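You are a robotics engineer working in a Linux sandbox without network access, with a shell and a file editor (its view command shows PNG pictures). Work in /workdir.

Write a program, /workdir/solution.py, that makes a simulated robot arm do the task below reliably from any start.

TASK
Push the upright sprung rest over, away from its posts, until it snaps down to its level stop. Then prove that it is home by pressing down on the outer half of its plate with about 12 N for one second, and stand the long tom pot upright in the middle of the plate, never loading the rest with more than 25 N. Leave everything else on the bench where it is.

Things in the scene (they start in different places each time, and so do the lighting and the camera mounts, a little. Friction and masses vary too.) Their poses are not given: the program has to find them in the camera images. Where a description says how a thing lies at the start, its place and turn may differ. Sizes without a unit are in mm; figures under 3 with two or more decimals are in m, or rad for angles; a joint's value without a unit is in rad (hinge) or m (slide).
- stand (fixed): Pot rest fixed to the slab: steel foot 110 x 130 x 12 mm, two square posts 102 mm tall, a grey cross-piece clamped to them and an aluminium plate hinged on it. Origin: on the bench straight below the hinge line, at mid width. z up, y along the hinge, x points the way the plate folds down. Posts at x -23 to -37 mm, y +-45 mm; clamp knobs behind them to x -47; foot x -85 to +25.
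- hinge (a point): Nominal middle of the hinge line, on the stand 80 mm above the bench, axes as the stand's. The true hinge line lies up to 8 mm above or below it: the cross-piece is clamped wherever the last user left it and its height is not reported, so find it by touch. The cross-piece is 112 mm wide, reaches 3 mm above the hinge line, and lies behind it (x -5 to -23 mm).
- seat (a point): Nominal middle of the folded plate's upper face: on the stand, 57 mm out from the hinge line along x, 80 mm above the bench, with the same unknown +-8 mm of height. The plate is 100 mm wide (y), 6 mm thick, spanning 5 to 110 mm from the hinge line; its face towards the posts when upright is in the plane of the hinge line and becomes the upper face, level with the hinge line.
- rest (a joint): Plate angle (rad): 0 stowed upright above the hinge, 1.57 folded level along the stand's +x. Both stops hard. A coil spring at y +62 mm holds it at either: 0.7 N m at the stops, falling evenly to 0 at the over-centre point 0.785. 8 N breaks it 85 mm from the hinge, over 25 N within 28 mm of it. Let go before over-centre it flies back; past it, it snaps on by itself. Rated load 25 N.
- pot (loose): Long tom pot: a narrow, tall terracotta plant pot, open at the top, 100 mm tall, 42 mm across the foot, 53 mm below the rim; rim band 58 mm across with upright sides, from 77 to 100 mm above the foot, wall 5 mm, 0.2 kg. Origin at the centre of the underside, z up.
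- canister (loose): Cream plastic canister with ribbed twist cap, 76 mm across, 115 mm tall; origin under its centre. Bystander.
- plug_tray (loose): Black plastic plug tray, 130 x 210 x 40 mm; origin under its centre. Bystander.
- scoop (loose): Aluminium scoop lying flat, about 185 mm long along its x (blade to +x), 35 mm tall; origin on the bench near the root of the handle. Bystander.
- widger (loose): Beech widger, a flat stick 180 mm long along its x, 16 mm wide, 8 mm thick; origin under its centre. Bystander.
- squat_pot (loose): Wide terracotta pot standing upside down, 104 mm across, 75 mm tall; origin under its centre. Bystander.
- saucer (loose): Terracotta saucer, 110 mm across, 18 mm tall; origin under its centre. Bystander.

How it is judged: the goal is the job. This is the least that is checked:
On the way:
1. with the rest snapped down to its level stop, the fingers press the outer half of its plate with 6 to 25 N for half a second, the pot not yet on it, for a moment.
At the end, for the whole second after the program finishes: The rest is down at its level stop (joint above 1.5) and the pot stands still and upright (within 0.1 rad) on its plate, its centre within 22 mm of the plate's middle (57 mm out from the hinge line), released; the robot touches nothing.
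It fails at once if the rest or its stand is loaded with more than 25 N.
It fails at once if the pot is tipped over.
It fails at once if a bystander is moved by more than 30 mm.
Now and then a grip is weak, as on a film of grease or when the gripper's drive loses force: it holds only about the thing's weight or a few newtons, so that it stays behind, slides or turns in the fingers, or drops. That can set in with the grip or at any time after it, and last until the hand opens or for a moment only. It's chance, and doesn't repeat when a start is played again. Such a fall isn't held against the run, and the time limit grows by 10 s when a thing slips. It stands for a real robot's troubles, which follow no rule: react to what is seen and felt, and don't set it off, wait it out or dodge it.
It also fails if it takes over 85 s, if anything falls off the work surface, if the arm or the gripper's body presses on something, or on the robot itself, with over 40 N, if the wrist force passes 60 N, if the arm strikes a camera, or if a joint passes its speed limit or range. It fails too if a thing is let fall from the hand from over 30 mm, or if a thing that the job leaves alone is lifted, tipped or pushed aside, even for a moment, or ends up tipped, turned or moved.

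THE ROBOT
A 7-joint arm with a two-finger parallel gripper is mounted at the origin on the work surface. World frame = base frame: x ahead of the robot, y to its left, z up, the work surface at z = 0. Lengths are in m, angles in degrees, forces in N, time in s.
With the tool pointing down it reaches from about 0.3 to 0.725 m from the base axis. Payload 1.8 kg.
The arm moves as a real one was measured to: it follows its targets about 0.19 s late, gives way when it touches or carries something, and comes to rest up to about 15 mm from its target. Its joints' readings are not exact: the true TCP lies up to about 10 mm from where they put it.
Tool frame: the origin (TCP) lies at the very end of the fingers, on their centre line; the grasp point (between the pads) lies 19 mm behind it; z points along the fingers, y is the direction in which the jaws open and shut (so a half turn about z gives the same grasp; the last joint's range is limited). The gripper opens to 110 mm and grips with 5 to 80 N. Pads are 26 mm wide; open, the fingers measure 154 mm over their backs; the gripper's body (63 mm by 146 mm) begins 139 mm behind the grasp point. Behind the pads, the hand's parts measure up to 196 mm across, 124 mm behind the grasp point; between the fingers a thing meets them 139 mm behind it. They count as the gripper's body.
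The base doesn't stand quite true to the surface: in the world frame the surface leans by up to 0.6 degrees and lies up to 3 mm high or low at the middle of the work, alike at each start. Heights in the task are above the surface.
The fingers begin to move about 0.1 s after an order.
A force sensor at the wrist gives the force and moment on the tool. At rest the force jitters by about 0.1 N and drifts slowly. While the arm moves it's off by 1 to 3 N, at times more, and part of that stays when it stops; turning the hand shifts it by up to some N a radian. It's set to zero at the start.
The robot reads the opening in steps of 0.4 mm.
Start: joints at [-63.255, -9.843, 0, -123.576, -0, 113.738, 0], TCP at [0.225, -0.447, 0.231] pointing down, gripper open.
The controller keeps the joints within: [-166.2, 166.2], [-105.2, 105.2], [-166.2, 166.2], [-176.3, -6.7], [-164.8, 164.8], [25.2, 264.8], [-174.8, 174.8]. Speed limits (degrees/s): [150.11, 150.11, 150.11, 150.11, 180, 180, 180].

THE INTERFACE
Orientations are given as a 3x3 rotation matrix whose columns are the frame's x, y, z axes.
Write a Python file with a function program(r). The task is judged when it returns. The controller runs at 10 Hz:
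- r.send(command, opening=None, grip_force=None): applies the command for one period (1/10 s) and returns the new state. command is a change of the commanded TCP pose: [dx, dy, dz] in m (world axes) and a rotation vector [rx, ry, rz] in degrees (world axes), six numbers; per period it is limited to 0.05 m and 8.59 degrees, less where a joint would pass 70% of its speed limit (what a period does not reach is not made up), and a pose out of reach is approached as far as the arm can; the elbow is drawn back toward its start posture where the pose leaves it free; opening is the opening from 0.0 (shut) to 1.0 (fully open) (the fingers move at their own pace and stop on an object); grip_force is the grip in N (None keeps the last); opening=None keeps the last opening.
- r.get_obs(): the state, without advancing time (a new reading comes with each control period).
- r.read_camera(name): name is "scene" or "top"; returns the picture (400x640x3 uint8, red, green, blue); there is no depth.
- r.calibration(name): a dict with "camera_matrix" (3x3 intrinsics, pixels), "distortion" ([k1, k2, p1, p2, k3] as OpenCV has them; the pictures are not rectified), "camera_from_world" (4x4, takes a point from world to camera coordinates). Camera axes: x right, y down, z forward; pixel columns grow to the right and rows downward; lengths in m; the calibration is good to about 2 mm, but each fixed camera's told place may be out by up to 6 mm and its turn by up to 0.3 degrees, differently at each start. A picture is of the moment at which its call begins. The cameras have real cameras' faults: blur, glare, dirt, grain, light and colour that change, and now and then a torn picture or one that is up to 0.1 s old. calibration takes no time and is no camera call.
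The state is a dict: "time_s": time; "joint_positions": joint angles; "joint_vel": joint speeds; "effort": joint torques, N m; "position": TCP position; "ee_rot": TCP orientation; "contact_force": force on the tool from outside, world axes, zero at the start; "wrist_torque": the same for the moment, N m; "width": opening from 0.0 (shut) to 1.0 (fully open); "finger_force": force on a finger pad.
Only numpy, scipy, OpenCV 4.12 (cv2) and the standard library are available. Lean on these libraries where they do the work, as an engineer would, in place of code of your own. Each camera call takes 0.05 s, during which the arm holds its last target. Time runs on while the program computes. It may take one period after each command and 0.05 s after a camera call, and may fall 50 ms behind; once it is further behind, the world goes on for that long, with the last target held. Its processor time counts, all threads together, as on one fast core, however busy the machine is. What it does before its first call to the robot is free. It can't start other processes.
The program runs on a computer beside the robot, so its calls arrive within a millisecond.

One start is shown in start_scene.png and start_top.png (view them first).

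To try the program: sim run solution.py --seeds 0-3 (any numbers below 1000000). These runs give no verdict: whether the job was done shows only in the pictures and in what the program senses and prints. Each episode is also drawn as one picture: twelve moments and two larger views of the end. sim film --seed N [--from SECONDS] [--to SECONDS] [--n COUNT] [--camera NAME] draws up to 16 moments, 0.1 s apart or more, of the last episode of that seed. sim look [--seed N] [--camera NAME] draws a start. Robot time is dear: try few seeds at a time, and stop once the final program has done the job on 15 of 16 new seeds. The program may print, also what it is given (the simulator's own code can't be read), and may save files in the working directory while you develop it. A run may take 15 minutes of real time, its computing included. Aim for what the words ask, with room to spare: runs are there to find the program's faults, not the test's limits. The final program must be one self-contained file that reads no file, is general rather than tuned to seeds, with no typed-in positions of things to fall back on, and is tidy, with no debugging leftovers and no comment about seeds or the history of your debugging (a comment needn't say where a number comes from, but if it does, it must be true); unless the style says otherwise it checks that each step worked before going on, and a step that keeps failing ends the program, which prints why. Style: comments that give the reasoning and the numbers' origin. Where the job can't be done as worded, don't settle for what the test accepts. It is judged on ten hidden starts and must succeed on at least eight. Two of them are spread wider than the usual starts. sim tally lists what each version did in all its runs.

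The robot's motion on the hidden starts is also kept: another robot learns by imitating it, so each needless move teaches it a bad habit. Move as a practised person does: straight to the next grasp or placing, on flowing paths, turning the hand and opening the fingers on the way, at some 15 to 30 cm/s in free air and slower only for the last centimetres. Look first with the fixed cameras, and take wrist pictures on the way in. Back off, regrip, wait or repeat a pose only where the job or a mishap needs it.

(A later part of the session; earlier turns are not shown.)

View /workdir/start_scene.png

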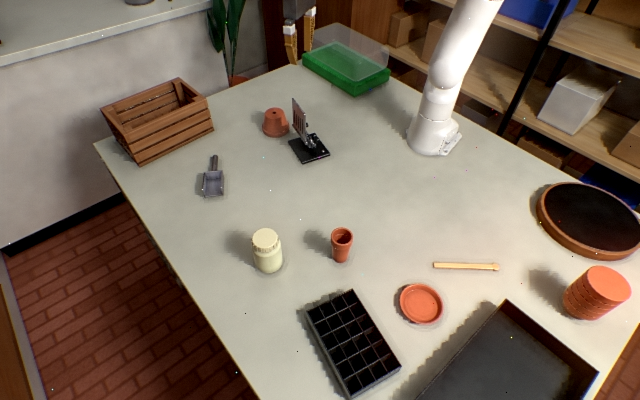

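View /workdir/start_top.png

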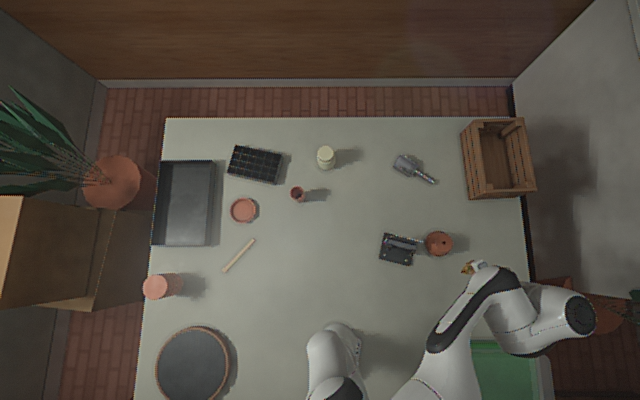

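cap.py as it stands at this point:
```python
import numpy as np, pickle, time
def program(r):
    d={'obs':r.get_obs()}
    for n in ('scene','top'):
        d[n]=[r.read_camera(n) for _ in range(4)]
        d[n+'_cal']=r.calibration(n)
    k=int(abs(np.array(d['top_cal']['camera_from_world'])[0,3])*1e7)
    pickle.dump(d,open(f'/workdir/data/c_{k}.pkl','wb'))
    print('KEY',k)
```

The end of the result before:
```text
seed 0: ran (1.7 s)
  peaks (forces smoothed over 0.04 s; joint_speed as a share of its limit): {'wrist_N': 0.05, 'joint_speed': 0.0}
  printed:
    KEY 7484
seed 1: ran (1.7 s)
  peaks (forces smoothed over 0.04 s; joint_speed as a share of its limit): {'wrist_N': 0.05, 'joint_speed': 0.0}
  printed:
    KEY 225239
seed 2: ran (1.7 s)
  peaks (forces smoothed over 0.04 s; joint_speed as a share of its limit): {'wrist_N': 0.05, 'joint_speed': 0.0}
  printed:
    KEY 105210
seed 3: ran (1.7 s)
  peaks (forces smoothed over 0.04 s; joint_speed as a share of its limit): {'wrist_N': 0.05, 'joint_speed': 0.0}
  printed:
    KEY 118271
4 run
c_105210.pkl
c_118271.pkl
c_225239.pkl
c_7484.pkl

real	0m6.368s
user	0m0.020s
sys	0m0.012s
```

```bash
cd /workdir; sim run cap.py --seeds 4-23 > cap.log; cat > ren.py <<'E'
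import re,os,sys
for s,k in re.findall(r'seed (\d+):.*?KEY (\d+)',open(sys.argv[1]).read(),re.S): os.rename(f'data/c_{k}.pkl',f'data/s{s}.pkl')
E
python3 ren.py cap.log; cd data; mv c_7484.pkl s0.pkl; mv c_225239.pkl s1.pkl; mv c_105210.pkl s2.pkl; mv c_118271.pkl s3.pkl; cd ..; python3 -c "
import pickle,cv2,numpy as np
np.set_printoptions(precision=4,suppress=True)
D=[pickle.load(open(f'data/s{i}.pkl','rb')) for i in range(24)]
for d in D[:2]:
  print(d['obs']);print(d['top_cal'],d['scene_cal'])
  for n in('top','scene'): print(np.linalg.inv(d[n+'_cal']['camera_from_world']))
cv2.imwrite('a.png',cv2.vconcat([cv2.hconcat([D[i*4+j]['top'][0][100:340,130:550,::-1] for j in range(4)]) for i in range(6)]))
cv2.imwrite('b.png',cv2.vconcat([cv2.hconcat([D[i*4+j]['scene'][0][80:350,130:550,::-1] for j in range(4)]) for i in range(6)]))
"
```

View /workdir/a.png

View /workdir/b.png

```text
{'time_s': 0.0, 'joint_positions': array([ -63.2547,   -9.7635,    0.0017, -123.5337,   -0.    ,  113.7283,
          0.0003]), 'joint_vel': array([-0.0364, -0.0244, -0.0281, -0.0135,  0.0083,  0.0501,  0.0441]), 'effort': array([  0.0018, -27.2831,  -0.1602,  25.1623,   0.759 ,   2.6585,
         0.0226]), 'position': array([ 0.2251, -0.4466,  0.2308]), 'ee_rot': array([[ 0.45  , -0.893 , -0.0003],
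       [-0.893 , -0.45  ,  0.0007],
       [-0.0007,  0.    , -1.    ]]), 'contact_force': array([0., 0., 0.]), 'wrist_torque': array([-0.0018, -0.0012, -0.0027]), 'finger_force': 0.0, 'width': 1.0015203619909503}
{'camera_matrix': array([[289.35  ,   0.    , 334.2444],
       [  0.    , 289.35  , 202.5944],
       [  0.    ,   0.    ,   1.    ]]), 'distortion': array([0., 0., 0., 0., 0.]), 'camera_from_world': array([[-0.0073, -1.    ,  0.0056,  0.0007],
       [-0.9866,  0.0063, -0.1628,  0.5288],
       [ 0.1627, -0.0068, -0.9866,  1.1342],
       [ 0.    ,  0.    ,  0.    ,  1.    ]])} {'camera_matrix': array([[361.8417,   0.    , 319.4333],
       [  0.    , 361.3667, 198.2333],
       [  0.    ,   0.    ,   1.    ]]), 'distortion': array([-0.0513,  0.063 , -0.0003,  0.0013, -0.0217]), 'camera_from_world': array([[-0.755 ,  0.6557,  0.0042,  0.3741],
       [ 0.5072,  0.588 , -0.6301, -0.2211],
       [-0.4156, -0.4736, -0.7765,  1.3312],
       [ 0.    ,  0.    ,  0.    ,  1.    ]])}
[[-0.0073 -0.9866  0.1627  0.3372]
 [-1.      0.0063 -0.0068  0.0051]
 [ 0.0056 -0.1628 -0.9866  1.2051]
 [ 0.      0.      0.      1.    ]]
[[-0.755   0.5072 -0.4156  0.9478]
 [ 0.6557  0.588  -0.4736  0.5152]
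 [ 0.0042 -0.6301 -0.7765  0.8928]
 [ 0.      0.      0.      1.    ]]
{'time_s': 0.0, 'joint_positions': array([ -63.2545,   -9.7633,    0.0014, -123.5339,    0.    ,  113.7288,
         -0.0001]), 'joint_vel': array([-0.0306, -0.0099,  0.0466,  0.0204,  0.0132,  0.0204,  0.0554]), 'effort': array([  0.0032, -27.2726,  -0.1552,  25.1748,   0.7683,   2.6625,
         0.0224]), 'position': array([ 0.2251, -0.4466,  0.2308]), 'ee_rot': array([[ 0.4501, -0.893 , -0.0003],
       [-0.893 , -0.4501,  0.0006],
       [-0.0007,  0.    , -1.    ]]), 'contact_force': array([0., 0., 0.]), 'wrist_torque': array([ 0.0027, -0.0062,  0.0018]), 'finger_force': 0.0, 'width': 1.0015203619909503}
{'camera_matrix': array([[289.35  ,   0.    , 334.2444],
       [  0.    , 289.35  , 202.5944],
       [  0.    ,   0.    ,   1.    ]]), 'distortion': array([0., 0., 0., 0., 0.]), 'camera_from_world': array([[-0.0199, -0.9998, -0.0004,  0.0225],
       [-0.985 ,  0.0197, -0.1713,  0.5246],
       [ 0.1713, -0.0031, -0.9852,  1.1533],
       [ 0.    ,  0.    ,  0.    ,  1.    ]])} {'camera_matrix': array([[361.8417,   0.    , 319.4333],
       [  0.    , 361.3667, 198.2333],
       [  0.    ,   0.    ,   1.    ]]), 'distortion': array([-0.0513,  0.063 , -0.0003,  0.0013, -0.0217]), 'camera_from_world': array([[-0.7321,  0.6812,  0.0016,  0.3583],
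       [ 0.5272,  0.5681, -0.6319, -0.2416],
       [-0.4314, -0.4618, -0.775 ,  1.3003],
       [ 0.    ,  0.    ,  0.    ,  1.    ]])}
[[-0.0199 -0.985   0.1713  0.3197]
 [-0.9998  0.0197 -0.0031  0.0157]
 [-0.0004 -0.1713 -0.9852  1.2261]
 [ 0.      0.      0.      1.    ]]
[[-0.7321  0.5272 -0.4314  0.9506]
 [ 0.6812  0.5681 -0.4618  0.4936]
 [ 0.0016 -0.6319 -0.775   0.8545]
 [ 0.      0.      0.      1.    ]]
```

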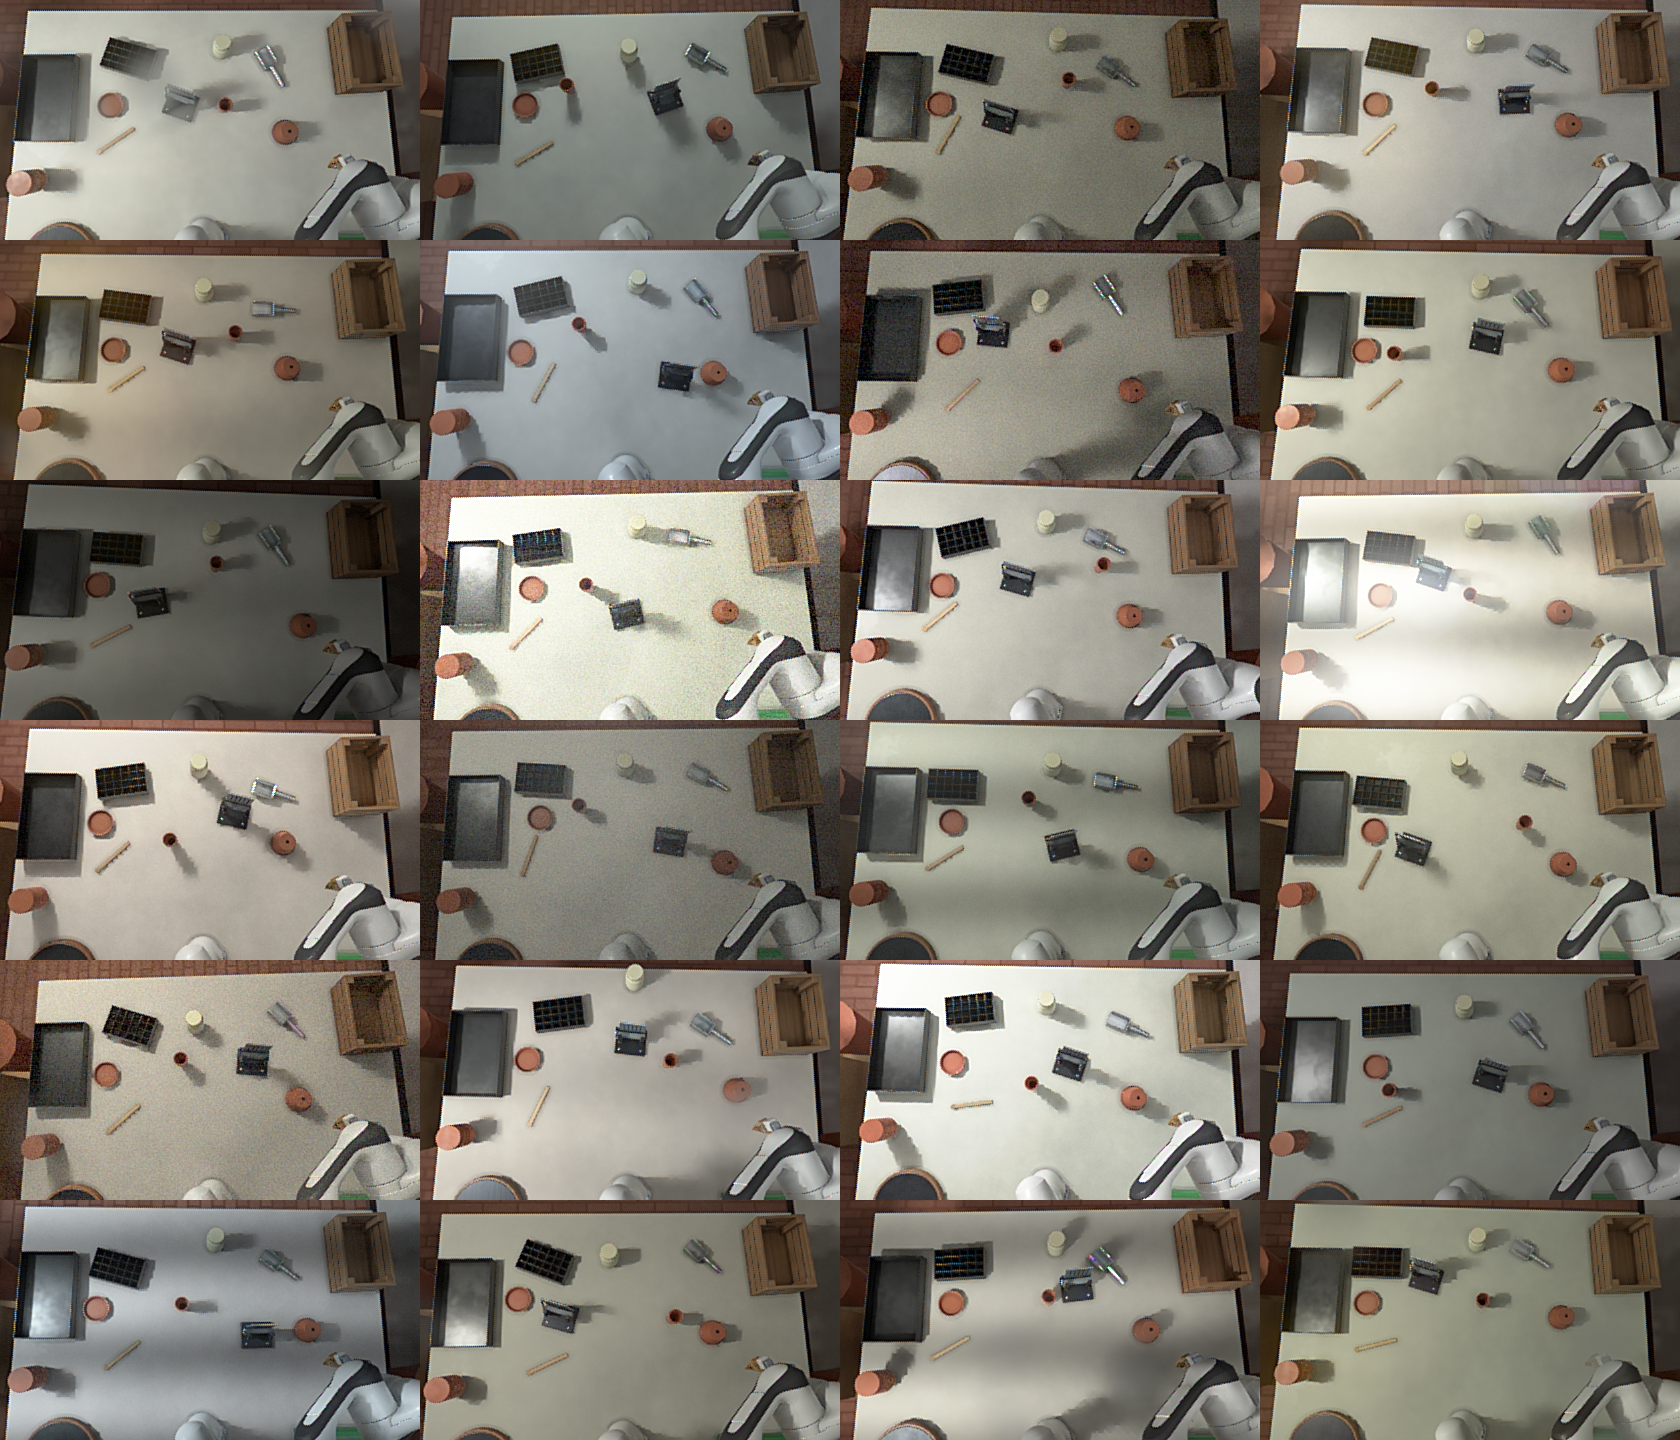

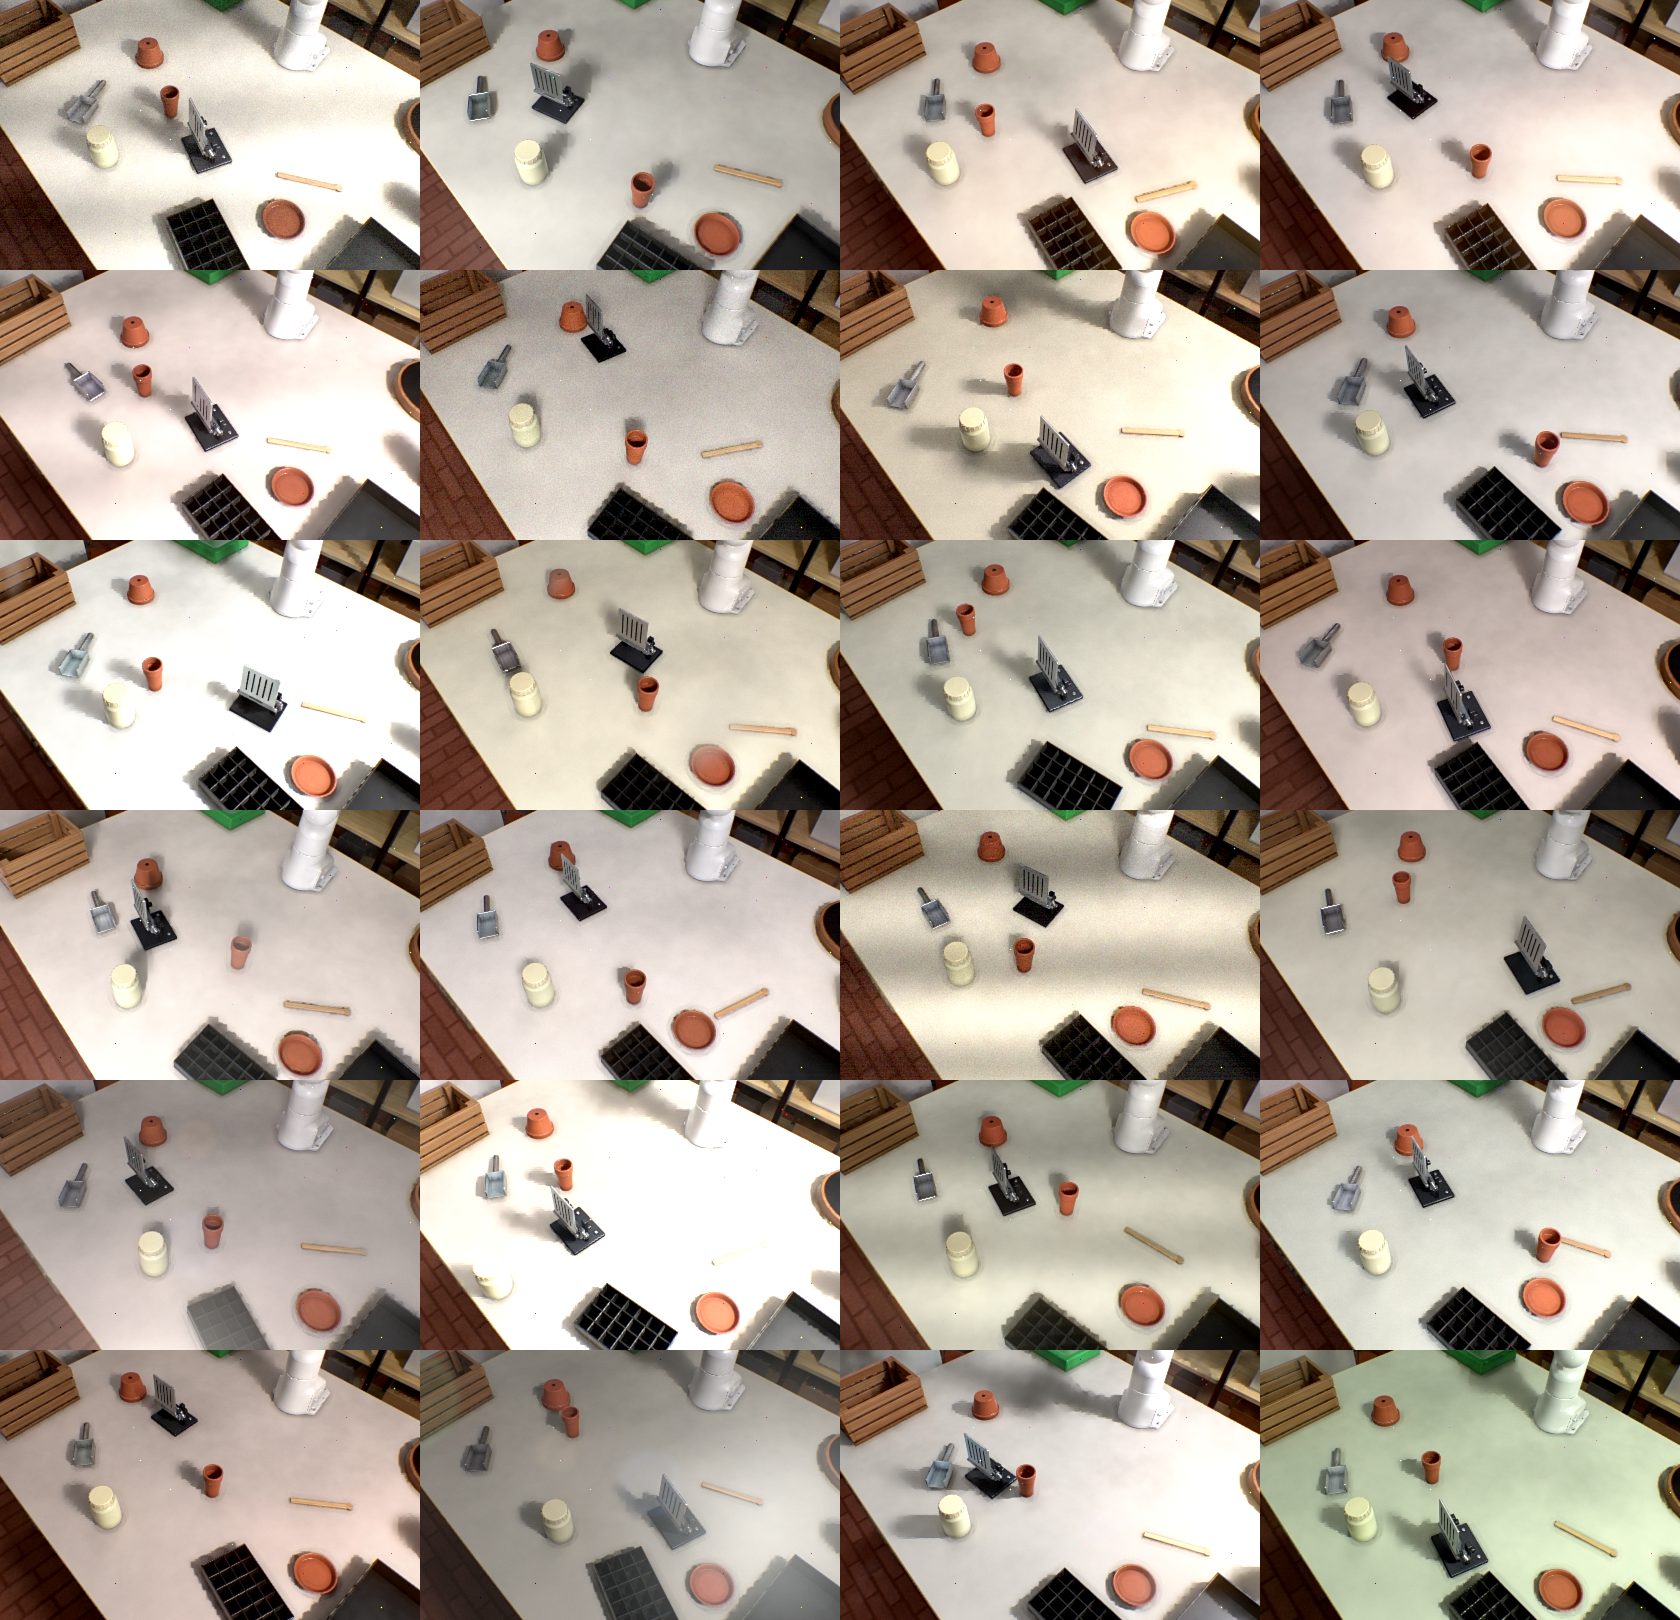

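```bash
cd /workdir; cat > vis.py <<'E'
import cv2
import numpy as np
from scipy.ndimage import maximum_filter
from scipy.optimize import least_squares
from scipy.spatial.transform import Rotation

cv2.setNumThreads(1)
HINGE_Z = 0.080
POT_H, RIM_Z, RIM_R, NECK_R, FOOT_R = 0.100, 0.077, 0.029, 0.0265, 0.021

def rot_z(a):
    return Rotation.from_euler("z", a).as_matrix()

def box(xs, ys, zs):
    return np.array([[x, y, z] for x in xs for y in ys for z in zs])

def frustum(r0, z0, r1, z1):
    a = np.linspace(0, 2 * np.pi, 20, endpoint=False)
    return np.vstack([np.c_[r * np.cos(a), r * np.sin(a), np.full(20, z)] for r, z in ((r0, z0), (r1, z1))])

def stand_model(x, y, yaw, hinge_z=HINGE_Z, angle=0.0):
    foot = [box((-.085, .025), (-.065, .065), (0, .012))]
    posts = [box((-.037, -.023), (s - .007, s + .007), (.012, .102)) for s in (-.045, .045)]
    cross = [box((-.023, -.005), (-.056, .056), (hinge_z - .012, hinge_z + .003))]
    plate = [Rotation.from_euler("y", angle).apply(box((0, .006), (-.05, .05), (.005, .110))) + [0, 0, hinge_z]]
    R = rot_z(yaw)
    return [[s @ R.T + [x, y, 0] for s in part] for part in (foot, posts, cross, plate)]

POT_SOLIDS = [frustum(FOOT_R, 0, NECK_R, RIM_Z), frustum(RIM_R, RIM_Z, RIM_R, POT_H)]
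POT_MOUTH = frustum(.024, POT_H, .024, POT_H)
def pot_model(x, y, z=0.0):
    return [[s + [x, y, z] for s in POT_SOLIDS], [POT_MOUTH + [x, y, z]]]

GRID = 0.004
GX, GY = np.meshgrid(np.arange(0.15, 0.90, GRID), np.arange(-0.60, 0.60, GRID), indexing="ij")

class View:
    def __init__(self, frames, cal):
        self.K = np.array(cal["camera_matrix"], float)
        self.dist = np.array(cal["distortion"], float)
        T = np.array(cal["camera_from_world"], float)
        self.R, self.t = T[:3, :3], T[:3, 3]
        self.eye = -self.R.T @ self.t
        if len(frames) == 3:
            a, b, c = frames
            img = np.maximum(np.minimum(a, b), np.minimum(np.maximum(a, b), c))
        else:
            img = frames[0]
        self.rgb = cv2.GaussianBlur(img.astype(np.float32), (0, 0), 0.7)
        self.grey = np.log(cv2.cvtColor(self.rgb, cv2.COLOR_RGB2GRAY) + 25)
        red, green, blue = cv2.split(self.rgb)
        self.red = (red - green) / (red + green + 30)

    def project(self, pts):
        p = pts @ self.R.T + self.t
        x, y = p[..., 0] / p[..., 2], p[..., 1] / p[..., 2]
        k1, k2, p1, p2, k3 = self.dist
        q = x * x + y * y
        s = 1 + q * (k1 + q * (k2 + q * k3))
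        u = x * s + 2 * p1 * x * y + p2 * (q + 2 * x * x)
        v = y * s + 2 * p2 * x * y + p1 * (q + 2 * y * y)
        return np.stack([self.K[0, 0] * u + self.K[0, 2], self.K[1, 1] * v + self.K[1, 2]], -1)

    def plan(self, img, z):
        uv = self.project(np.dstack([GX, GY, np.full_like(GX, z)])).astype(np.float32)
        return cv2.remap(img, uv, None, cv2.INTER_LINEAR, borderMode=cv2.BORDER_REPLICATE)

class Patch:
    """window around a model"""
    SS = 3
    def __init__(self, view, img, model, margin):
        self.view = view
        uv = view.project(np.vstack([s for part in model for s in part]))
        size = np.array(img.shape[1::-1])
        self.lo = np.clip(uv.min(0).astype(int) - margin - 1, 0, size - 4)
        self.hi = np.clip(uv.max(0).astype(int) + margin + 2, self.lo + 4, size)
        self.w, self.h = self.hi - self.lo
        disc = cv2.getStructuringElement(cv2.MORPH_ELLIPSE, (2 * margin + 1,) * 2)
        self.mask = cv2.dilate((self.draw(model).sum(0) > .5).astype(np.uint8), disc) > 0
        self.data = img[self.lo[1]:self.hi[1], self.lo[0]:self.hi[0]][self.mask].astype(float)
        self.spread = self.data.std() + 1e-6
        v, u = np.nonzero(self.mask)
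        self.light = np.c_[np.ones(len(u)), u / self.w - .5, v / self.h - .5]

    def draw(self, model):
        layers, free = [], 1.0
        for part in model[::-1]:
            im = np.zeros((self.h * self.SS, self.w * self.SS), np.uint8)
            for solid in part:
                uv = (self.view.project(solid) - self.lo + .5) * self.SS - .5
                cv2.fillConvexPoly(im, cv2.convexHull(np.round(uv * 16).astype(np.int32)), 255, cv2.LINE_AA, 4)
            cover = cv2.resize(im, (self.w, self.h), interpolation=cv2.INTER_AREA).astype(np.float32) / 255
            layers.append(cv2.GaussianBlur(cover * free, (0, 0), 0.9))
            free = free * (1 - cover)
        return np.array(layers[::-1])

    def compare(self, model):
        A = np.c_[self.draw(model)[:, self.mask].T, self.light]
        shade = np.linalg.solve(A.T @ A + 1e-3 * np.eye(A.shape[1]), A.T @ self.data)
        return (self.data - A @ shade) / self.spread, shade

def fit(views, feature, build, p0, steps, margin=5, evals=10):
    """build(p, i) -> model for view i"""
    p0, steps = np.array(p0, float), np.array(steps, float)
    patches = [Patch(v, getattr(v, feature), build(p0, i), margin) for i, v in enumerate(views)]
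    def res(d):
        p = p0 + d * steps
        return np.concatenate([q.compare(build(p, i))[0] for i, q in enumerate(patches)] + [0.05 * d])
    def jac(d):
        r0 = res(d)
        return np.array([res(d + e) - r0 for e in np.eye(len(d))]).T
    sol = least_squares(res, np.zeros(len(p0)), jac, loss="soft_l1", f_scale=0.4, max_nfev=evals, xtol=1e-2, ftol=1e-3, method='trf')
    p = p0 + sol.x * steps
    out = [q.compare(build(p, i)) for i, q in enumerate(patches)]
    return p, [1 - np.mean(r ** 2) for r, _ in out], [s[0] for _, s in out]

def peaks(score, count):
    i, j = np.nonzero((score == maximum_filter(score, 15)) & (np.hypot(GX, GY) > .25) & (np.hypot(GX, GY) < .80))
    best = np.argsort(-score[i, j])[:count]
    return list(zip(i[best], j[best]))

def correlate(plan, template):
    h = template.shape[0] // 2
    return cv2.matchTemplate(cv2.copyMakeBorder(plan, h, h, h, h, cv2.BORDER_REPLICATE), template.astype(np.float32), cv2.TM_CCOEFF_NORMED)

def find_stand(views):
    plans = [v.plan(v.grey, .012) for v in views]
    u, w = np.mgrid[-24:25, -24:25] * GRID
    yaws = np.radians(np.arange(-90, 90, 10))
    scores = []
    for a in yaws:
        inside = (abs(u * np.cos(a) + w * np.sin(a)) < .055) & (abs(w * np.cos(a) - u * np.sin(a)) < .065)
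        scores.append(sum(correlate(p, -1.0 * inside) for p in plans))
    scores = np.array(scores)
    guesses = []
    for i, j in peaks(scores.max(0), 4):
        a0 = yaws[scores[:, i, j].argmax()]
        for a in a0 + np.arange(4) * np.pi / 2:
            p = [GX[i, j] + .03 * np.cos(a), GY[i, j] + .03 * np.sin(a), a]
            m = stand_model(*p)
            out = [Patch(v, v.grey, m, 5).compare(m) for v in views]
            if all(s[0] < 0 for _, s in out):
                guesses.append((sum(np.mean(r ** 2) for r, _ in out), p))
    guesses.sort(key=lambda g: g[0])
    fits = [fit(views, "grey", lambda p, i: stand_model(*p), p, [.002, .002, .03], evals=6) for _, p in guesses[:3]]
    print('   ', [(np.round(f[0],2), np.round(sum(f[1]),2)) for f in fits])
    p = max(fits, key=lambda f: sum(f[1]))[0]
    p, q, s = fit(views, "grey", lambda p, i: stand_model(p[2 * i], p[2 * i + 1], p[4], p[5]), [*p[:2], *p[:2], p[2], HINGE_Z], [.002] * 4 + [.03, .002], margin=4)
    return p, q, s

def find_pot(views):
    u, w = np.mgrid[-13:14, -13:14] * GRID
    score = 0
    for v in views:
        plan = v.plan(v.red, .075)
        score = score + correlate(plan, np.hypot(u, w) < .031) * np.clip((cv2.blur(plan, (9, 9)) - np.median(plan)) / .08, 0, 1)
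    fits = [fit(views, "red", lambda p, i: pot_model(*p), [GX[i, j], GY[i, j]], [.002, .002], evals=6) for i, j in peaks(score, 3)]
    print('   ', [(np.round(f[0],2), np.round(sum(f[1]),2)) for f in fits], [round(float(score[k]),2) for k in peaks(score,3)])
    p = max(fits, key=lambda f: sum(f[1]))[0]
    return fit(views, "red", lambda p, i: pot_model(p[2 * i], p[2 * i + 1]), [*p, *p], [.002] * 4, margin=4)
E
cat > tv.py <<'E'
import pickle,sys,time
from vis import *
np.set_printoptions(precision=4,suppress=True,linewidth=200)
tiles=[]
def tile(v,m):
    c=v.project(np.vstack([s for p in m for s in p])); c=((c.min(0)+c.max(0))/2).astype(int); H=45 if len(m)>2 else 22
    S=200/(2*H); lo=c-H
    im=cv2.warpAffine(v.rgb,np.array([[S,0,-lo[0]*S],[0,S,-lo[1]*S]]),(200,200),flags=cv2.INTER_CUBIC).clip(0,255).astype(np.uint8)
    for p in m:
        for s in p: cv2.polylines(im,[cv2.convexHull(((v.project(s)-lo)*S*16).astype(np.int32))],True,(0,255,0),1,8,4)
    return im[...,::-1]
for s in range(24):
    d=pickle.load(open(f'data/s{s}.pkl','rb'))
    t=time.process_time()
    V=[View(d[n][:3],d[n+'_cal']) for n in('scene','top')]
    p,q,sh=find_stand(V); t1=time.process_time(); pp,qq,ss=find_pot(V)
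    print(s,'stand',p[:2],(p[2:4]-p[:2])*1000,round(np.degrees(p[4]),1),p[5].round(4),np.array(q),'pot',pp[:2],(pp[2:]-pp[:2])*1000,np.array(qq),round(t1-t,2),round(time.process_time()-t1,2))
    tiles.append(np.hstack([tile(V[i],stand_model(p[2*i],p[2*i+1],p[4],p[5])) for i in(0,1)]+[tile(V[i],pot_model(pp[2*i],pp[2*i+1])) for i in(0,1)]))
for k in (0,1): cv2.imwrite(f'f{k}.png',np.vstack([np.hstack(tiles[12*k+2*i:12*k+2*i+2]) for i in range(6)]))
E
OMP_NUM_THREADS=1 python3 tv.py
```

View /workdir/f0.png

View /workdir/f1.png

```text
    [(array([0.49, 0.1 , 2.84]), np.float64(1.45)), (array([ 0.55,  0.09, -0.31]), np.float64(1.49)), (array([ 0.37, -0.35,  3.18]), np.float64(1.18))]
    [(array([ 0.51, -0.08]), np.float64(1.66)), (array([ 0.41, -0.33]), np.float64(1.5)), (array([0.54, 0.37]), np.float64(1.51))] [1.33, 1.06, 1.0]
0 stand [0.5439 0.0848] [12.2447  2.0881] -18.4 0.0792 [0.8329 0.7804] pot [ 0.5029 -0.0839] [10.3087  2.259 ] [0.8804 0.9217] 0.26 0.07
    [(array([ 0.58, -0.16,  0.33]), np.float64(1.48)), (array([ 0.52, -0.18,  3.47]), np.float64(1.3)), (array([ 0.42, -0.42, -0.76]), np.float64(1.36))]
    [(array([0.6 , 0.24]), np.float64(1.65)), (array([ 0.41, -0.38]), np.float64(1.63)), (array([0.56, 0.43]), np.float64(1.44))] [1.59, 1.1, 0.87]
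1 stand [ 0.5822 -0.1585] [-10.7451   5.3002] 18.8 0.0565 [0.8815 0.9153] pot [0.6052 0.2396] [-10.4136   3.3351] [0.9369 0.9243] 0.25 0.07
    [(array([ 0.5 ,  0.18, -0.27]), np.float64(1.56)), (array([0.44, 0.19, 2.87]), np.float64(1.44)), (array([ 0.4 , -0.35,  2.82]), np.float64(1.23))]
    [(array([ 0.62, -0.09]), np.float64(1.67)), (array([ 0.44, -0.34]), np.float64(1.21)), (array([0.54, 0.45]), np.float64(1.27))] [1.47, 1.04, 0.86]
2 stand [0.4933 0.1819] [ 6.3214 -7.7819] -16.1 0.0684 [0.8293 0.8231] pot [ 0.6202 -0.0862] [ 3.6412 -9.6316] [0.8587 0.9372] 0.24 0.07
    [(array([ 0.56, -0.18,  0.08]), np.float64(1.61)), (array([ 0.5 , -0.19,  3.2 ]), np.float64(1.53)), (array([ 0.4 , -0.42,  2.9 ]), np.float64(1.2))]
    [(array([0.56, 0.16]), np.float64(1.76)), (array([ 0.43, -0.41]), np.float64(1.47)), (array([0.52, 0.4 ]), np.float64(1.44))] [1.64, 1.09, 0.86]
3 stand [ 0.556  -0.1808] [ 1.6582 -5.4231] 4.3 0.0592 [0.84   0.8396] pot [0.5604 0.1616] [-2.828  -6.4672] [0.8911 0.9409] 0.24 0.06
    [(array([ 0.54,  0.12, -0.28]), np.float64(1.67)), (array([0.48, 0.14, 2.86]), np.float64(1.51)), (array([ 0.46, -0.36, -0.17]), np.float64(1.24))]
    [(array([ 0.57, -0.11]), np.float64(1.84)), (array([ 0.43, -0.33]), np.float64(1.58)), (array([0.52, 0.41]), np.float64(1.34))] [1.51, 1.1, 0.85]
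4 stand [0.5414 0.1235] [ 0.2748 -2.5736] -15.9 0.0716 [0.8439 0.8262] pot [ 0.5691 -0.1049] [-4.0374 -0.146 ] [0.8852 0.9642] 0.21 0.05
    [(array([ 0.41, -0.21, -0.16]), np.float64(1.77)), (array([ 0.35, -0.21,  2.96]), np.float64(1.66)), (array([ 0.74,  0.26, -1.29]), np.float64(1.41))]
    [(array([0.59, 0.18]), np.float64(1.78)), (array([ 0.4 , -0.36]), np.float64(1.56)), (array([0.51, 0.43]), np.float64(1.55))] [1.63, 1.06, 0.8]
5 stand [ 0.4106 -0.2178] [0.1921 5.2943] -8.5 0.0736 [0.8859 0.9012] pot [0.5919 0.1817] [-2.855   0.5091] [0.8963 0.8844] 0.24 0.06
    [(array([ 0.61,  0.21, -0.07]), np.float64(1.49)), (array([0.55, 0.22, 3.08]), np.float64(1.36)), (array([0.7 , 0.32, 3.31]), np.float64(1.25))]
    [(array([ 0.52, -0.05]), np.float64(1.77)), (array([ 0.35, -0.37]), np.float64(1.64)), (array([0.55, 0.4 ]), np.float64(1.34))] [1.61, 1.08, 0.86]
6 stand [0.6126 0.2137] [-7.3614 -3.2337] -4.0 0.0704 [0.7896 0.7676] pot [ 0.519  -0.0442] [-7.541 -3.751] [0.901  0.9579] 0.27 0.06
    [(array([ 0.58, -0.07, -0.18]), np.float64(1.68)), (array([ 0.52, -0.06,  2.97]), np.float64(1.5)), (array([ 0.45, -0.41, -0.14]), np.float64(1.2))]
    [(array([0.47, 0.3 ]), np.float64(1.8)), (array([ 0.42, -0.38]), np.float64(1.59)), (array([0.51, 0.44]), np.float64(1.38))] [1.61, 1.11, 0.88]
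7 stand [ 0.5754 -0.0702] [ 5.4178 -5.5147] -10.1 0.0673 [0.8462 0.8921] pot [0.4685 0.3011] [-0.6809 -6.6794] [0.9243 0.958 ] 0.22 0.06
    [(array([0.47, 0.22, 0.2 ]), np.float64(1.64)), (array([0.41, 0.2 , 3.33]), np.float64(1.5)), (array([0.63, 0.32, 3.19]), np.float64(1.42))]
    [(array([ 0.6 , -0.05]), np.float64(1.75)), (array([ 0.36, -0.43]), np.float64(1.6)), (array([0.54, 0.44]), np.float64(1.34))] [1.6, 1.07, 0.81]
8 stand [0.474  0.2167] [-1.9565 -2.5048] 11.8 0.0654 [0.8468 0.8489] pot [ 0.6073 -0.0505] [-6.8858 -3.0119] [0.8542 0.9392] 0.28 0.07
    [(array([0.44, 0.01, 0.2 ]), np.float64(1.61)), (array([ 0.37, -0.01,  3.3 ]), np.float64(1.56)), (array([ 0.37, -0.41,  2.79]), np.float64(1.27))]
    [(array([0.52, 0.16]), np.float64(1.67)), (array([ 0.41, -0.41]), np.float64(1.69)), (array([0.54, 0.43]), np.float64(1.27))] [1.47, 1.03, 0.75]
9 stand [0.4338 0.0089] [ 7.4237 -4.934 ] 10.0 0.0708 [0.8326 0.8689] pot [ 0.3921 -0.4151] [15.7065  3.0608] [0.885  0.8303] 0.26 0.07
    [(array([ 0.55,  0.11, -0.22]), np.float64(1.6)), (array([0.49, 0.12, 2.93]), np.float64(1.5)), (array([ 0.4 , -0.4 , -0.19]), np.float64(1.25))]
    [(array([ 0.58, -0.24]), np.float64(1.82)), (array([ 0.38, -0.37]), np.float64(1.54)), (array([0.51, 0.43]), np.float64(1.35))] [1.56, 1.06, 0.88]
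10 stand [0.5485 0.1082] [-2.1468 -8.1747] -13.4 0.0769 [0.7929 0.862 ] pot [ 0.5847 -0.2344] [-3.8965 -5.5961] [0.9055 0.9453] 0.23 0.07
    [(array([ 0.43, -0.41, -0.24]), np.float64(1.42)), (array([ 0.37, -0.39,  2.82]), np.float64(1.32)), (array([0.54, 0.16, 2.81]), np.float64(1.28))]
    [(array([ 0.41, -0.38]), np.float64(1.52)), (array([ 0.47, -0.  ]), np.float64(1.52)), (array([0.51, 0.38]), np.float64(1.34))] [1.11, 1.09, 0.66]
11 stand [ 0.426  -0.4093] [2.6876 1.2405] -6.9 0.0948 [0.7141 0.748 ] pot [ 0.4757 -0.0025] [-6.5738 -1.336 ] [0.8825 0.7047] 0.26 0.06
    [(array([ 0.6 , -0.13, -0.24]), np.float64(1.69)), (array([ 0.72,  0.26, -1.34]), np.float64(1.38)), (array([0.68, 0.3 , 3.33]), np.float64(1.41))]
    [(array([0.45, 0.14]), np.float64(1.81)), (array([ 0.45, -0.33]), np.float64(1.55)), (array([0.55, 0.43]), np.float64(1.35))] [1.38, 1.12, 0.92]
12 stand [ 0.6023 -0.1335] [-1.111   0.7713] -13.1 0.0661 [0.8453 0.8619] pot [0.455  0.1368] [-2.619  0.744] [0.8938 0.9102] 0.26 0.05
    [(array([ 0.47, -0.18, -0.13]), np.float64(1.72)), (array([ 0.41, -0.18,  2.98]), np.float64(1.65)), (array([0.67, 0.32, 3.15]), np.float64(1.49))]
    [(array([ 0.35, -0.41]), np.float64(1.14)), (array([0.59, 0.19]), np.float64(1.54)), (array([0.57, 0.36]), np.float64(1.3))] [1.2, 1.05, 0.89]
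13 stand [ 0.4691 -0.1842] [ 6.8575 -0.8286] -8.6 0.0762 [0.8438 0.9057] pot [0.5851 0.1926] [6.2205 0.5337] [0.907  0.6751] 0.23 0.06
    [(array([ 0.45, -0.07,  0.25]), np.float64(1.73)), (array([ 0.39, -0.08,  3.38]), np.float64(1.59)), (array([0.63, 0.35, 3.22]), np.float64(1.43))]
    [(array([0.6 , 0.07]), np.float64(1.72)), (array([ 0.36, -0.4 ]), np.float64(1.56)), (array([0.53, 0.39]), np.float64(1.42))] [1.6, 1.09, 0.84]
14 stand [ 0.4477 -0.0668] [-0.9916 -0.6794] 14.9 0.0658 [0.8425 0.9142] pot [0.6026 0.0705] [-6.131  -2.9535] [0.9169 0.8307] 0.24 0.06
    [(array([ 0.43,  0.23, -0.32]), np.float64(1.76)), (array([0.38, 0.25, 2.82]), np.float64(1.57)), (array([ 0.32, -0.38,  2.27]), np.float64(1.29))]
    [(array([ 0.51, -0.22]), np.float64(1.9)), (array([ 0.35, -0.39]), np.float64(1.58)), (array([0.51, 0.41]), np.float64(1.35))] [1.53, 1.12, 0.88]
15 stand [0.4346 0.2291] [-1.4573 -2.2332] -18.4 0.0759 [0.8763 0.8721] pot [ 0.5144 -0.2126] [-1.2727 -4.2332] [0.9333 0.9717] 0.22 0.06
    [(array([ 0.58, -0.18, -0.11]), np.float64(1.51)), (array([0.68, 0.26, 4.39]), np.float64(1.32)), (array([ 0.52, -0.17,  3.03]), np.float64(1.24))]
    [(array([0.55, 0.12]), np.float64(1.54)), (array([ 0.4 , -0.34]), np.float64(1.46)), (array([0.54, 0.44]), np.float64(1.37))] [1.56, 1.05, 0.82]
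16 stand [ 0.5761 -0.1749] [ -5.5676 -16.8242] -6.0 0.0684 [0.8736 0.9086] pot [0.5548 0.1241] [ -8.835  -15.4094] [0.9294 0.9507] 0.24 0.07
    [(array([ 0.65, -0.  , -0.08]), np.float64(1.43)), (array([0.59, 0.  , 3.06]), np.float64(1.31)), (array([0.7 , 0.26, 3.3 ]), np.float64(1.35))]
    [(array([ 0.53, -0.16]), np.float64(1.57)), (array([ 0.43, -0.41]), np.float64(1.34)), (array([0.55, 0.43]), np.float64(1.22))] [1.47, 0.94, 0.83]
17 stand [ 0.6503 -0.0025] [-11.5225   3.0733] -4.1 0.0624 [0.7668 0.87  ] pot [ 0.534  -0.1563] [-15.2744   4.7611] [0.8894 0.9581] 0.27 0.06
    [(array([ 0.53, -0.09, -0.3 ]), np.float64(1.62)), (array([ 0.48, -0.08,  2.86]), np.float64(1.58)), (array([ 0.39, -0.38, -0.31]), np.float64(1.3))]
    [(array([0.42, 0.07]), np.float64(1.79)), (array([ 0.37, -0.35]), np.float64(1.6)), (array([0.53, 0.42]), np.float64(1.38))] [1.56, 1.15, 0.84]
18 stand [ 0.535  -0.0886] [-2.0697 -7.5797] -16.1 0.06 [0.8359 0.8687] pot [0.4224 0.0756] [-5.5747 -5.3632] [0.9048 0.9497] 0.19 0.06
    [(array([ 0.51, -0.12, -0.28]), np.float64(1.62)), (array([ 0.46, -0.1 ,  2.82]), np.float64(1.51)), (array([ 0.37, -0.33,  2.76]), np.float64(1.18))]
    [(array([0.42, 0.29]), np.float64(1.78)), (array([ 0.42, -0.32]), np.float64(1.32)), (array([0.54, 0.38]), np.float64(1.37))] [1.48, 1.06, 0.91]
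19 stand [ 0.5083 -0.1203] [8.5176 1.1804] -16.4 0.0743 [0.8205 0.8459] pot [0.4177 0.2934] [ 3.35   -0.0789] [0.8748 0.9085] 0.23 0.07
    [(array([ 0.41, -0.23,  0.02]), np.float64(1.62)), (array([ 0.35, -0.23,  3.14]), np.float64(1.53)), (array([ 0.38, -0.25,  4.7 ]), np.float64(1.18))]
    [(array([0.5 , 0.08]), np.float64(1.82)), (array([ 0.4 , -0.45]), np.float64(1.58)), (array([0.52, 0.44]), np.float64(1.39))] [1.56, 1.05, 0.89]
20 stand [ 0.4103 -0.231 ] [ 3.5066 -4.4154] 1.3 0.0675 [0.852  0.8037] pot [0.5052 0.0813] [-2.4275 -1.4098] [0.8983 0.915 ] 0.22 0.06
    [(array([0.46, 0.26, 2.9 ]), np.float64(1.55)), (array([ 0.52,  0.25, -0.24]), np.float64(1.58)), (array([0.69, 0.29, 2.87]), np.float64(1.32))]
    [(array([ 0.48, -0.21]), np.float64(1.75)), (array([ 0.42, -0.37]), np.float64(1.59)), (array([0.58, 0.43]), np.float64(1.23))] [1.39, 1.06, 0.92]
21 stand [0.5164 0.2457] [5.5098 5.6666] -15.5 0.073 [0.8943 0.7318] pot [ 0.4689 -0.2142] [ 8.4388 10.8456] [0.8526 0.9737] 0.27 0.07
    [(array([ 0.62, -0.11,  0.13]), np.float64(1.51)), (array([ 0.56, -0.11,  3.28]), np.float64(1.3)), (array([ 0.44, -0.4 ,  0.3 ]), np.float64(1.23))]
    [(array([0.54, 0.01]), np.float64(1.67)), (array([ 0.41, -0.4 ]), np.float64(1.58)), (array([0.55, 0.41]), np.float64(1.45))] [1.5, 1.05, 0.94]
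22 stand [ 0.6163 -0.1036] [ 3.8659 -9.2012] 6.5 0.072 [0.8159 0.7447] pot [0.5369 0.0092] [ 2.4364 -9.1563] [0.882  0.8984] 0.22 0.06
    [(array([ 0.64,  0.17, -0.2 ]), np.float64(1.35)), (array([0.59, 0.18, 2.91]), np.float64(1.3)), (array([ 0.43, -0.42,  2.99]), np.float64(1.26))]
    [(array([ 0.51, -0.06]), np.float64(1.72)), (array([ 0.46, -0.41]), np.float64(1.46)), (array([0.52, 0.43]), np.float64(1.3))] [1.51, 1.02, 0.89]
23 stand [0.6429 0.1718] [  5.0194 -11.4129] -14.5 0.0722 [0.7684 0.7467] pot [ 0.5142 -0.0593] [ 1.5461 -9.9374] [0.896  0.9513] 0.26 0.06
```

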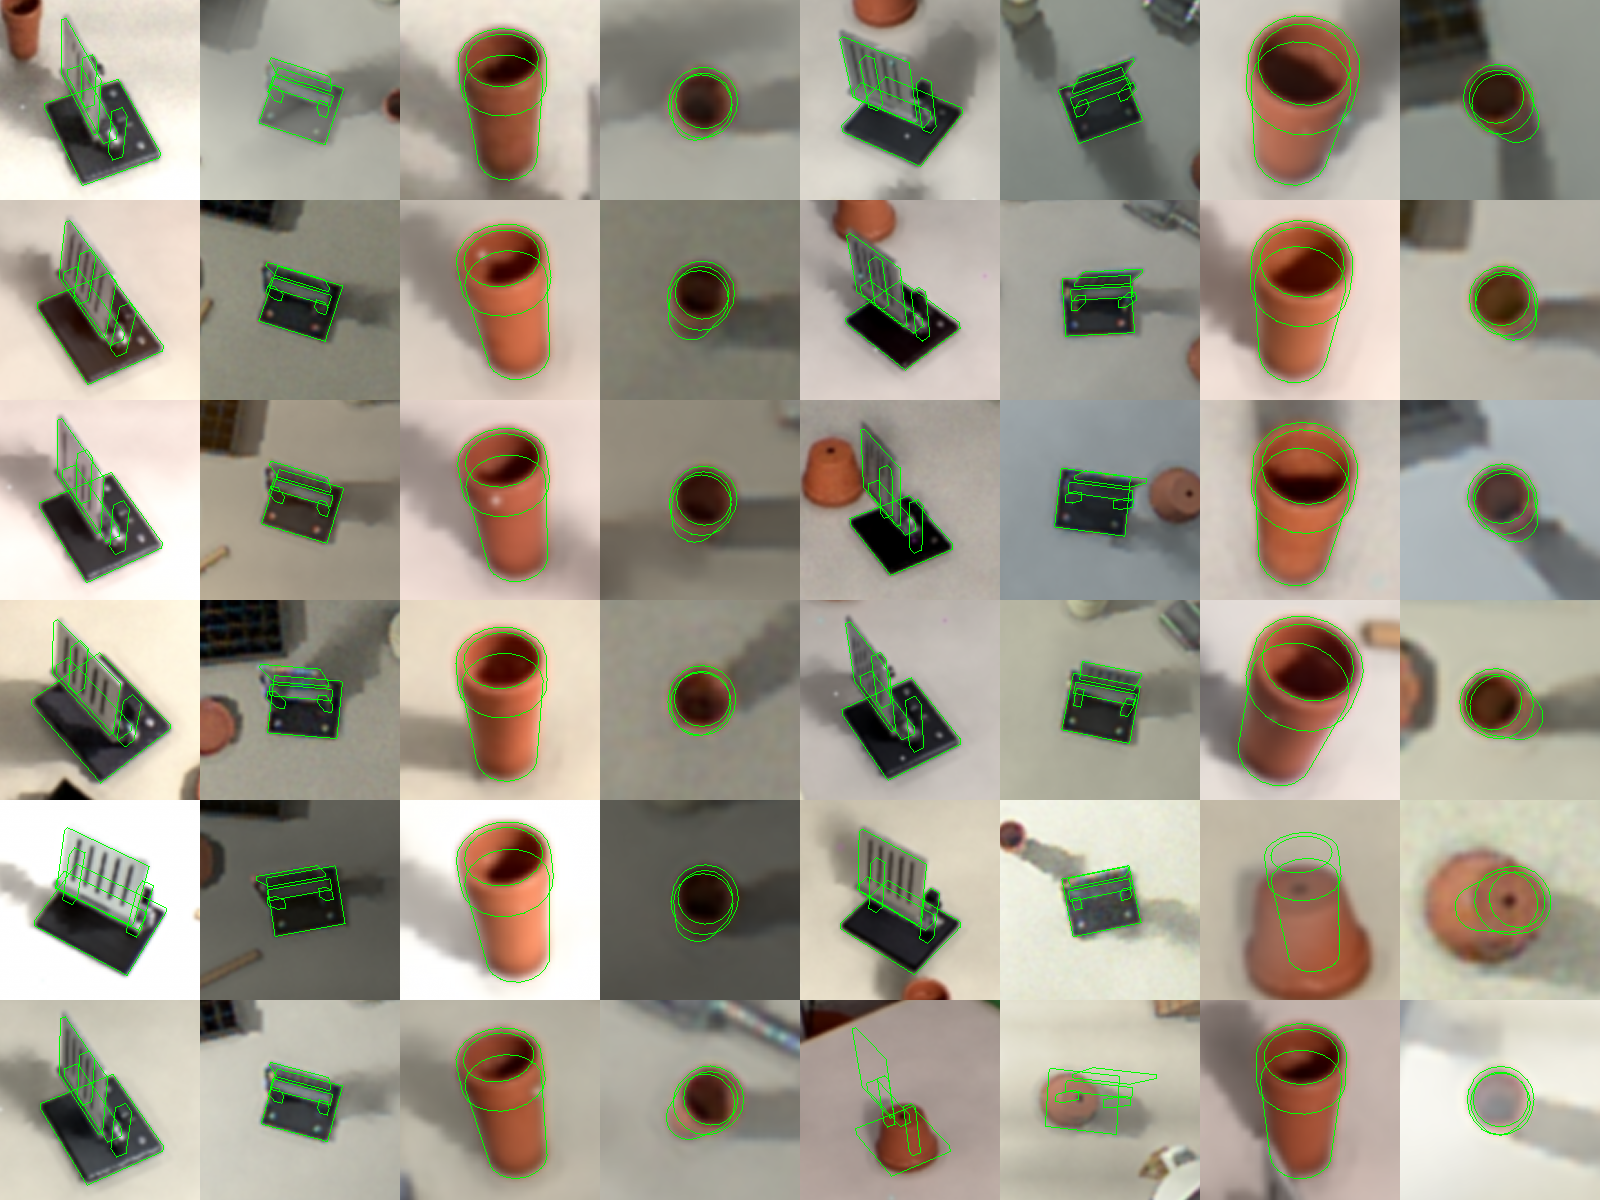

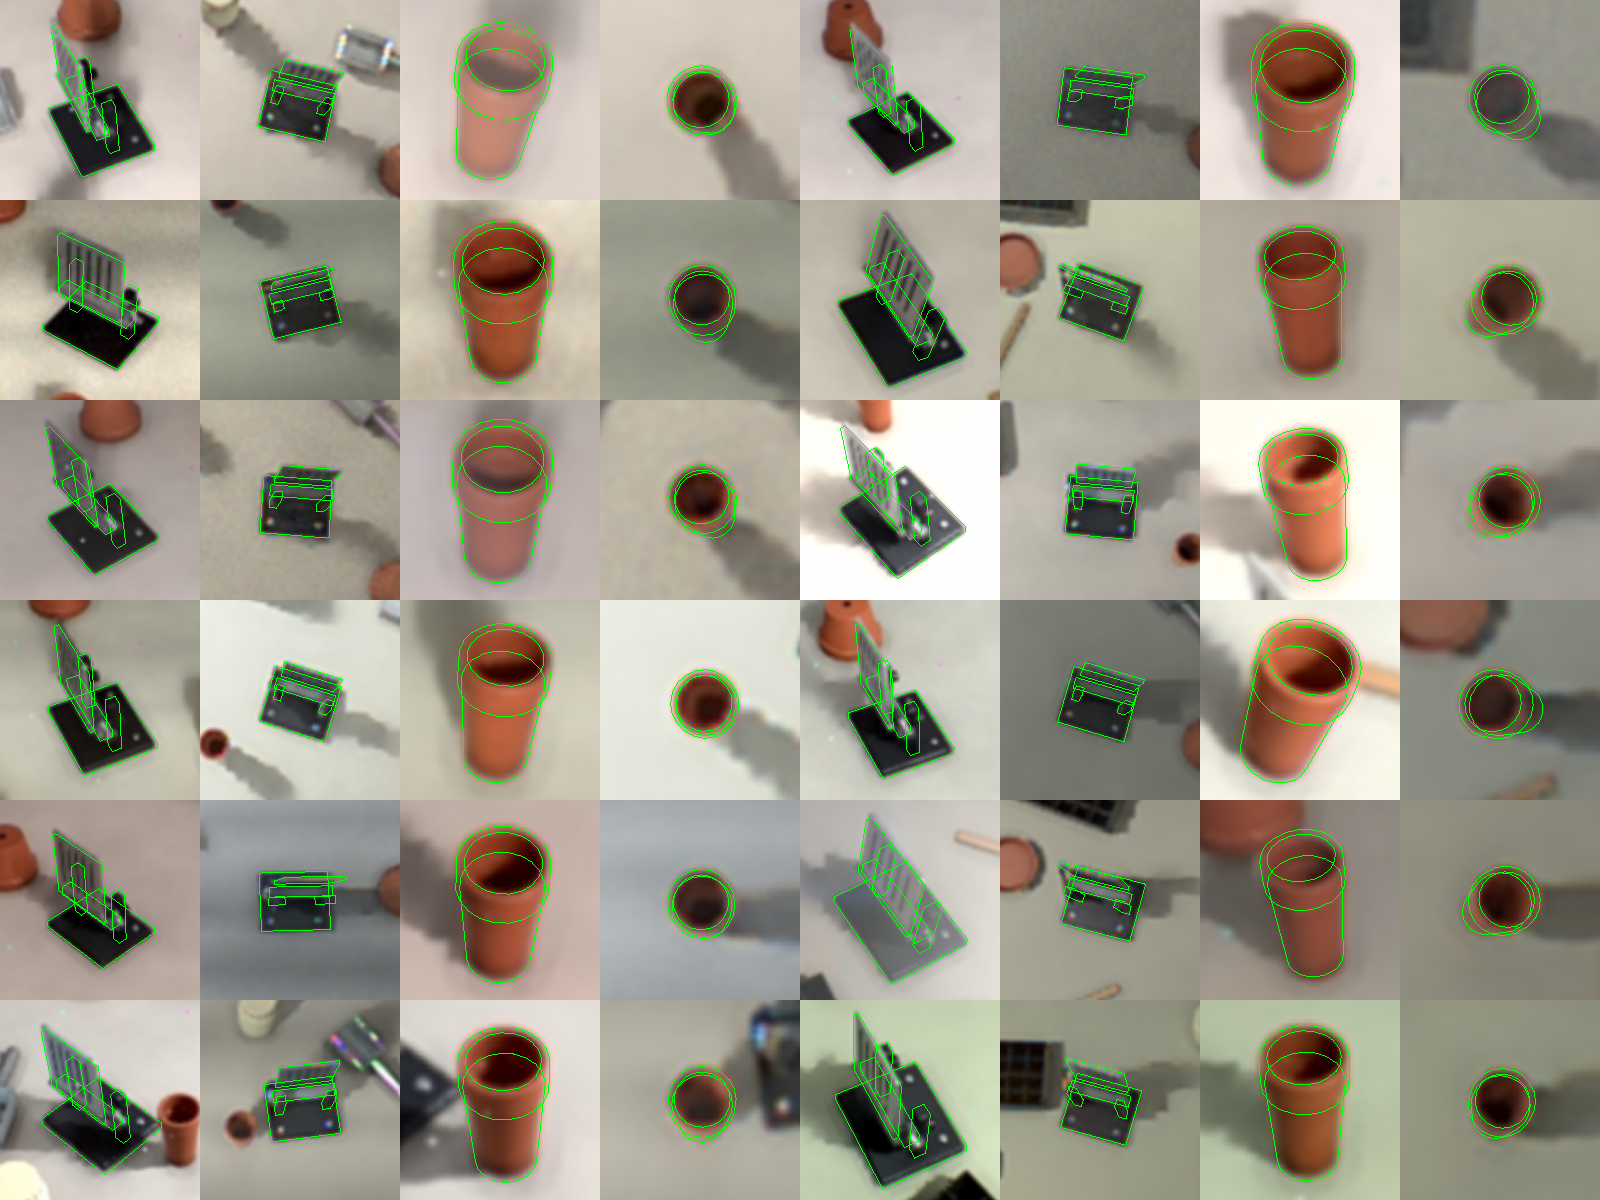

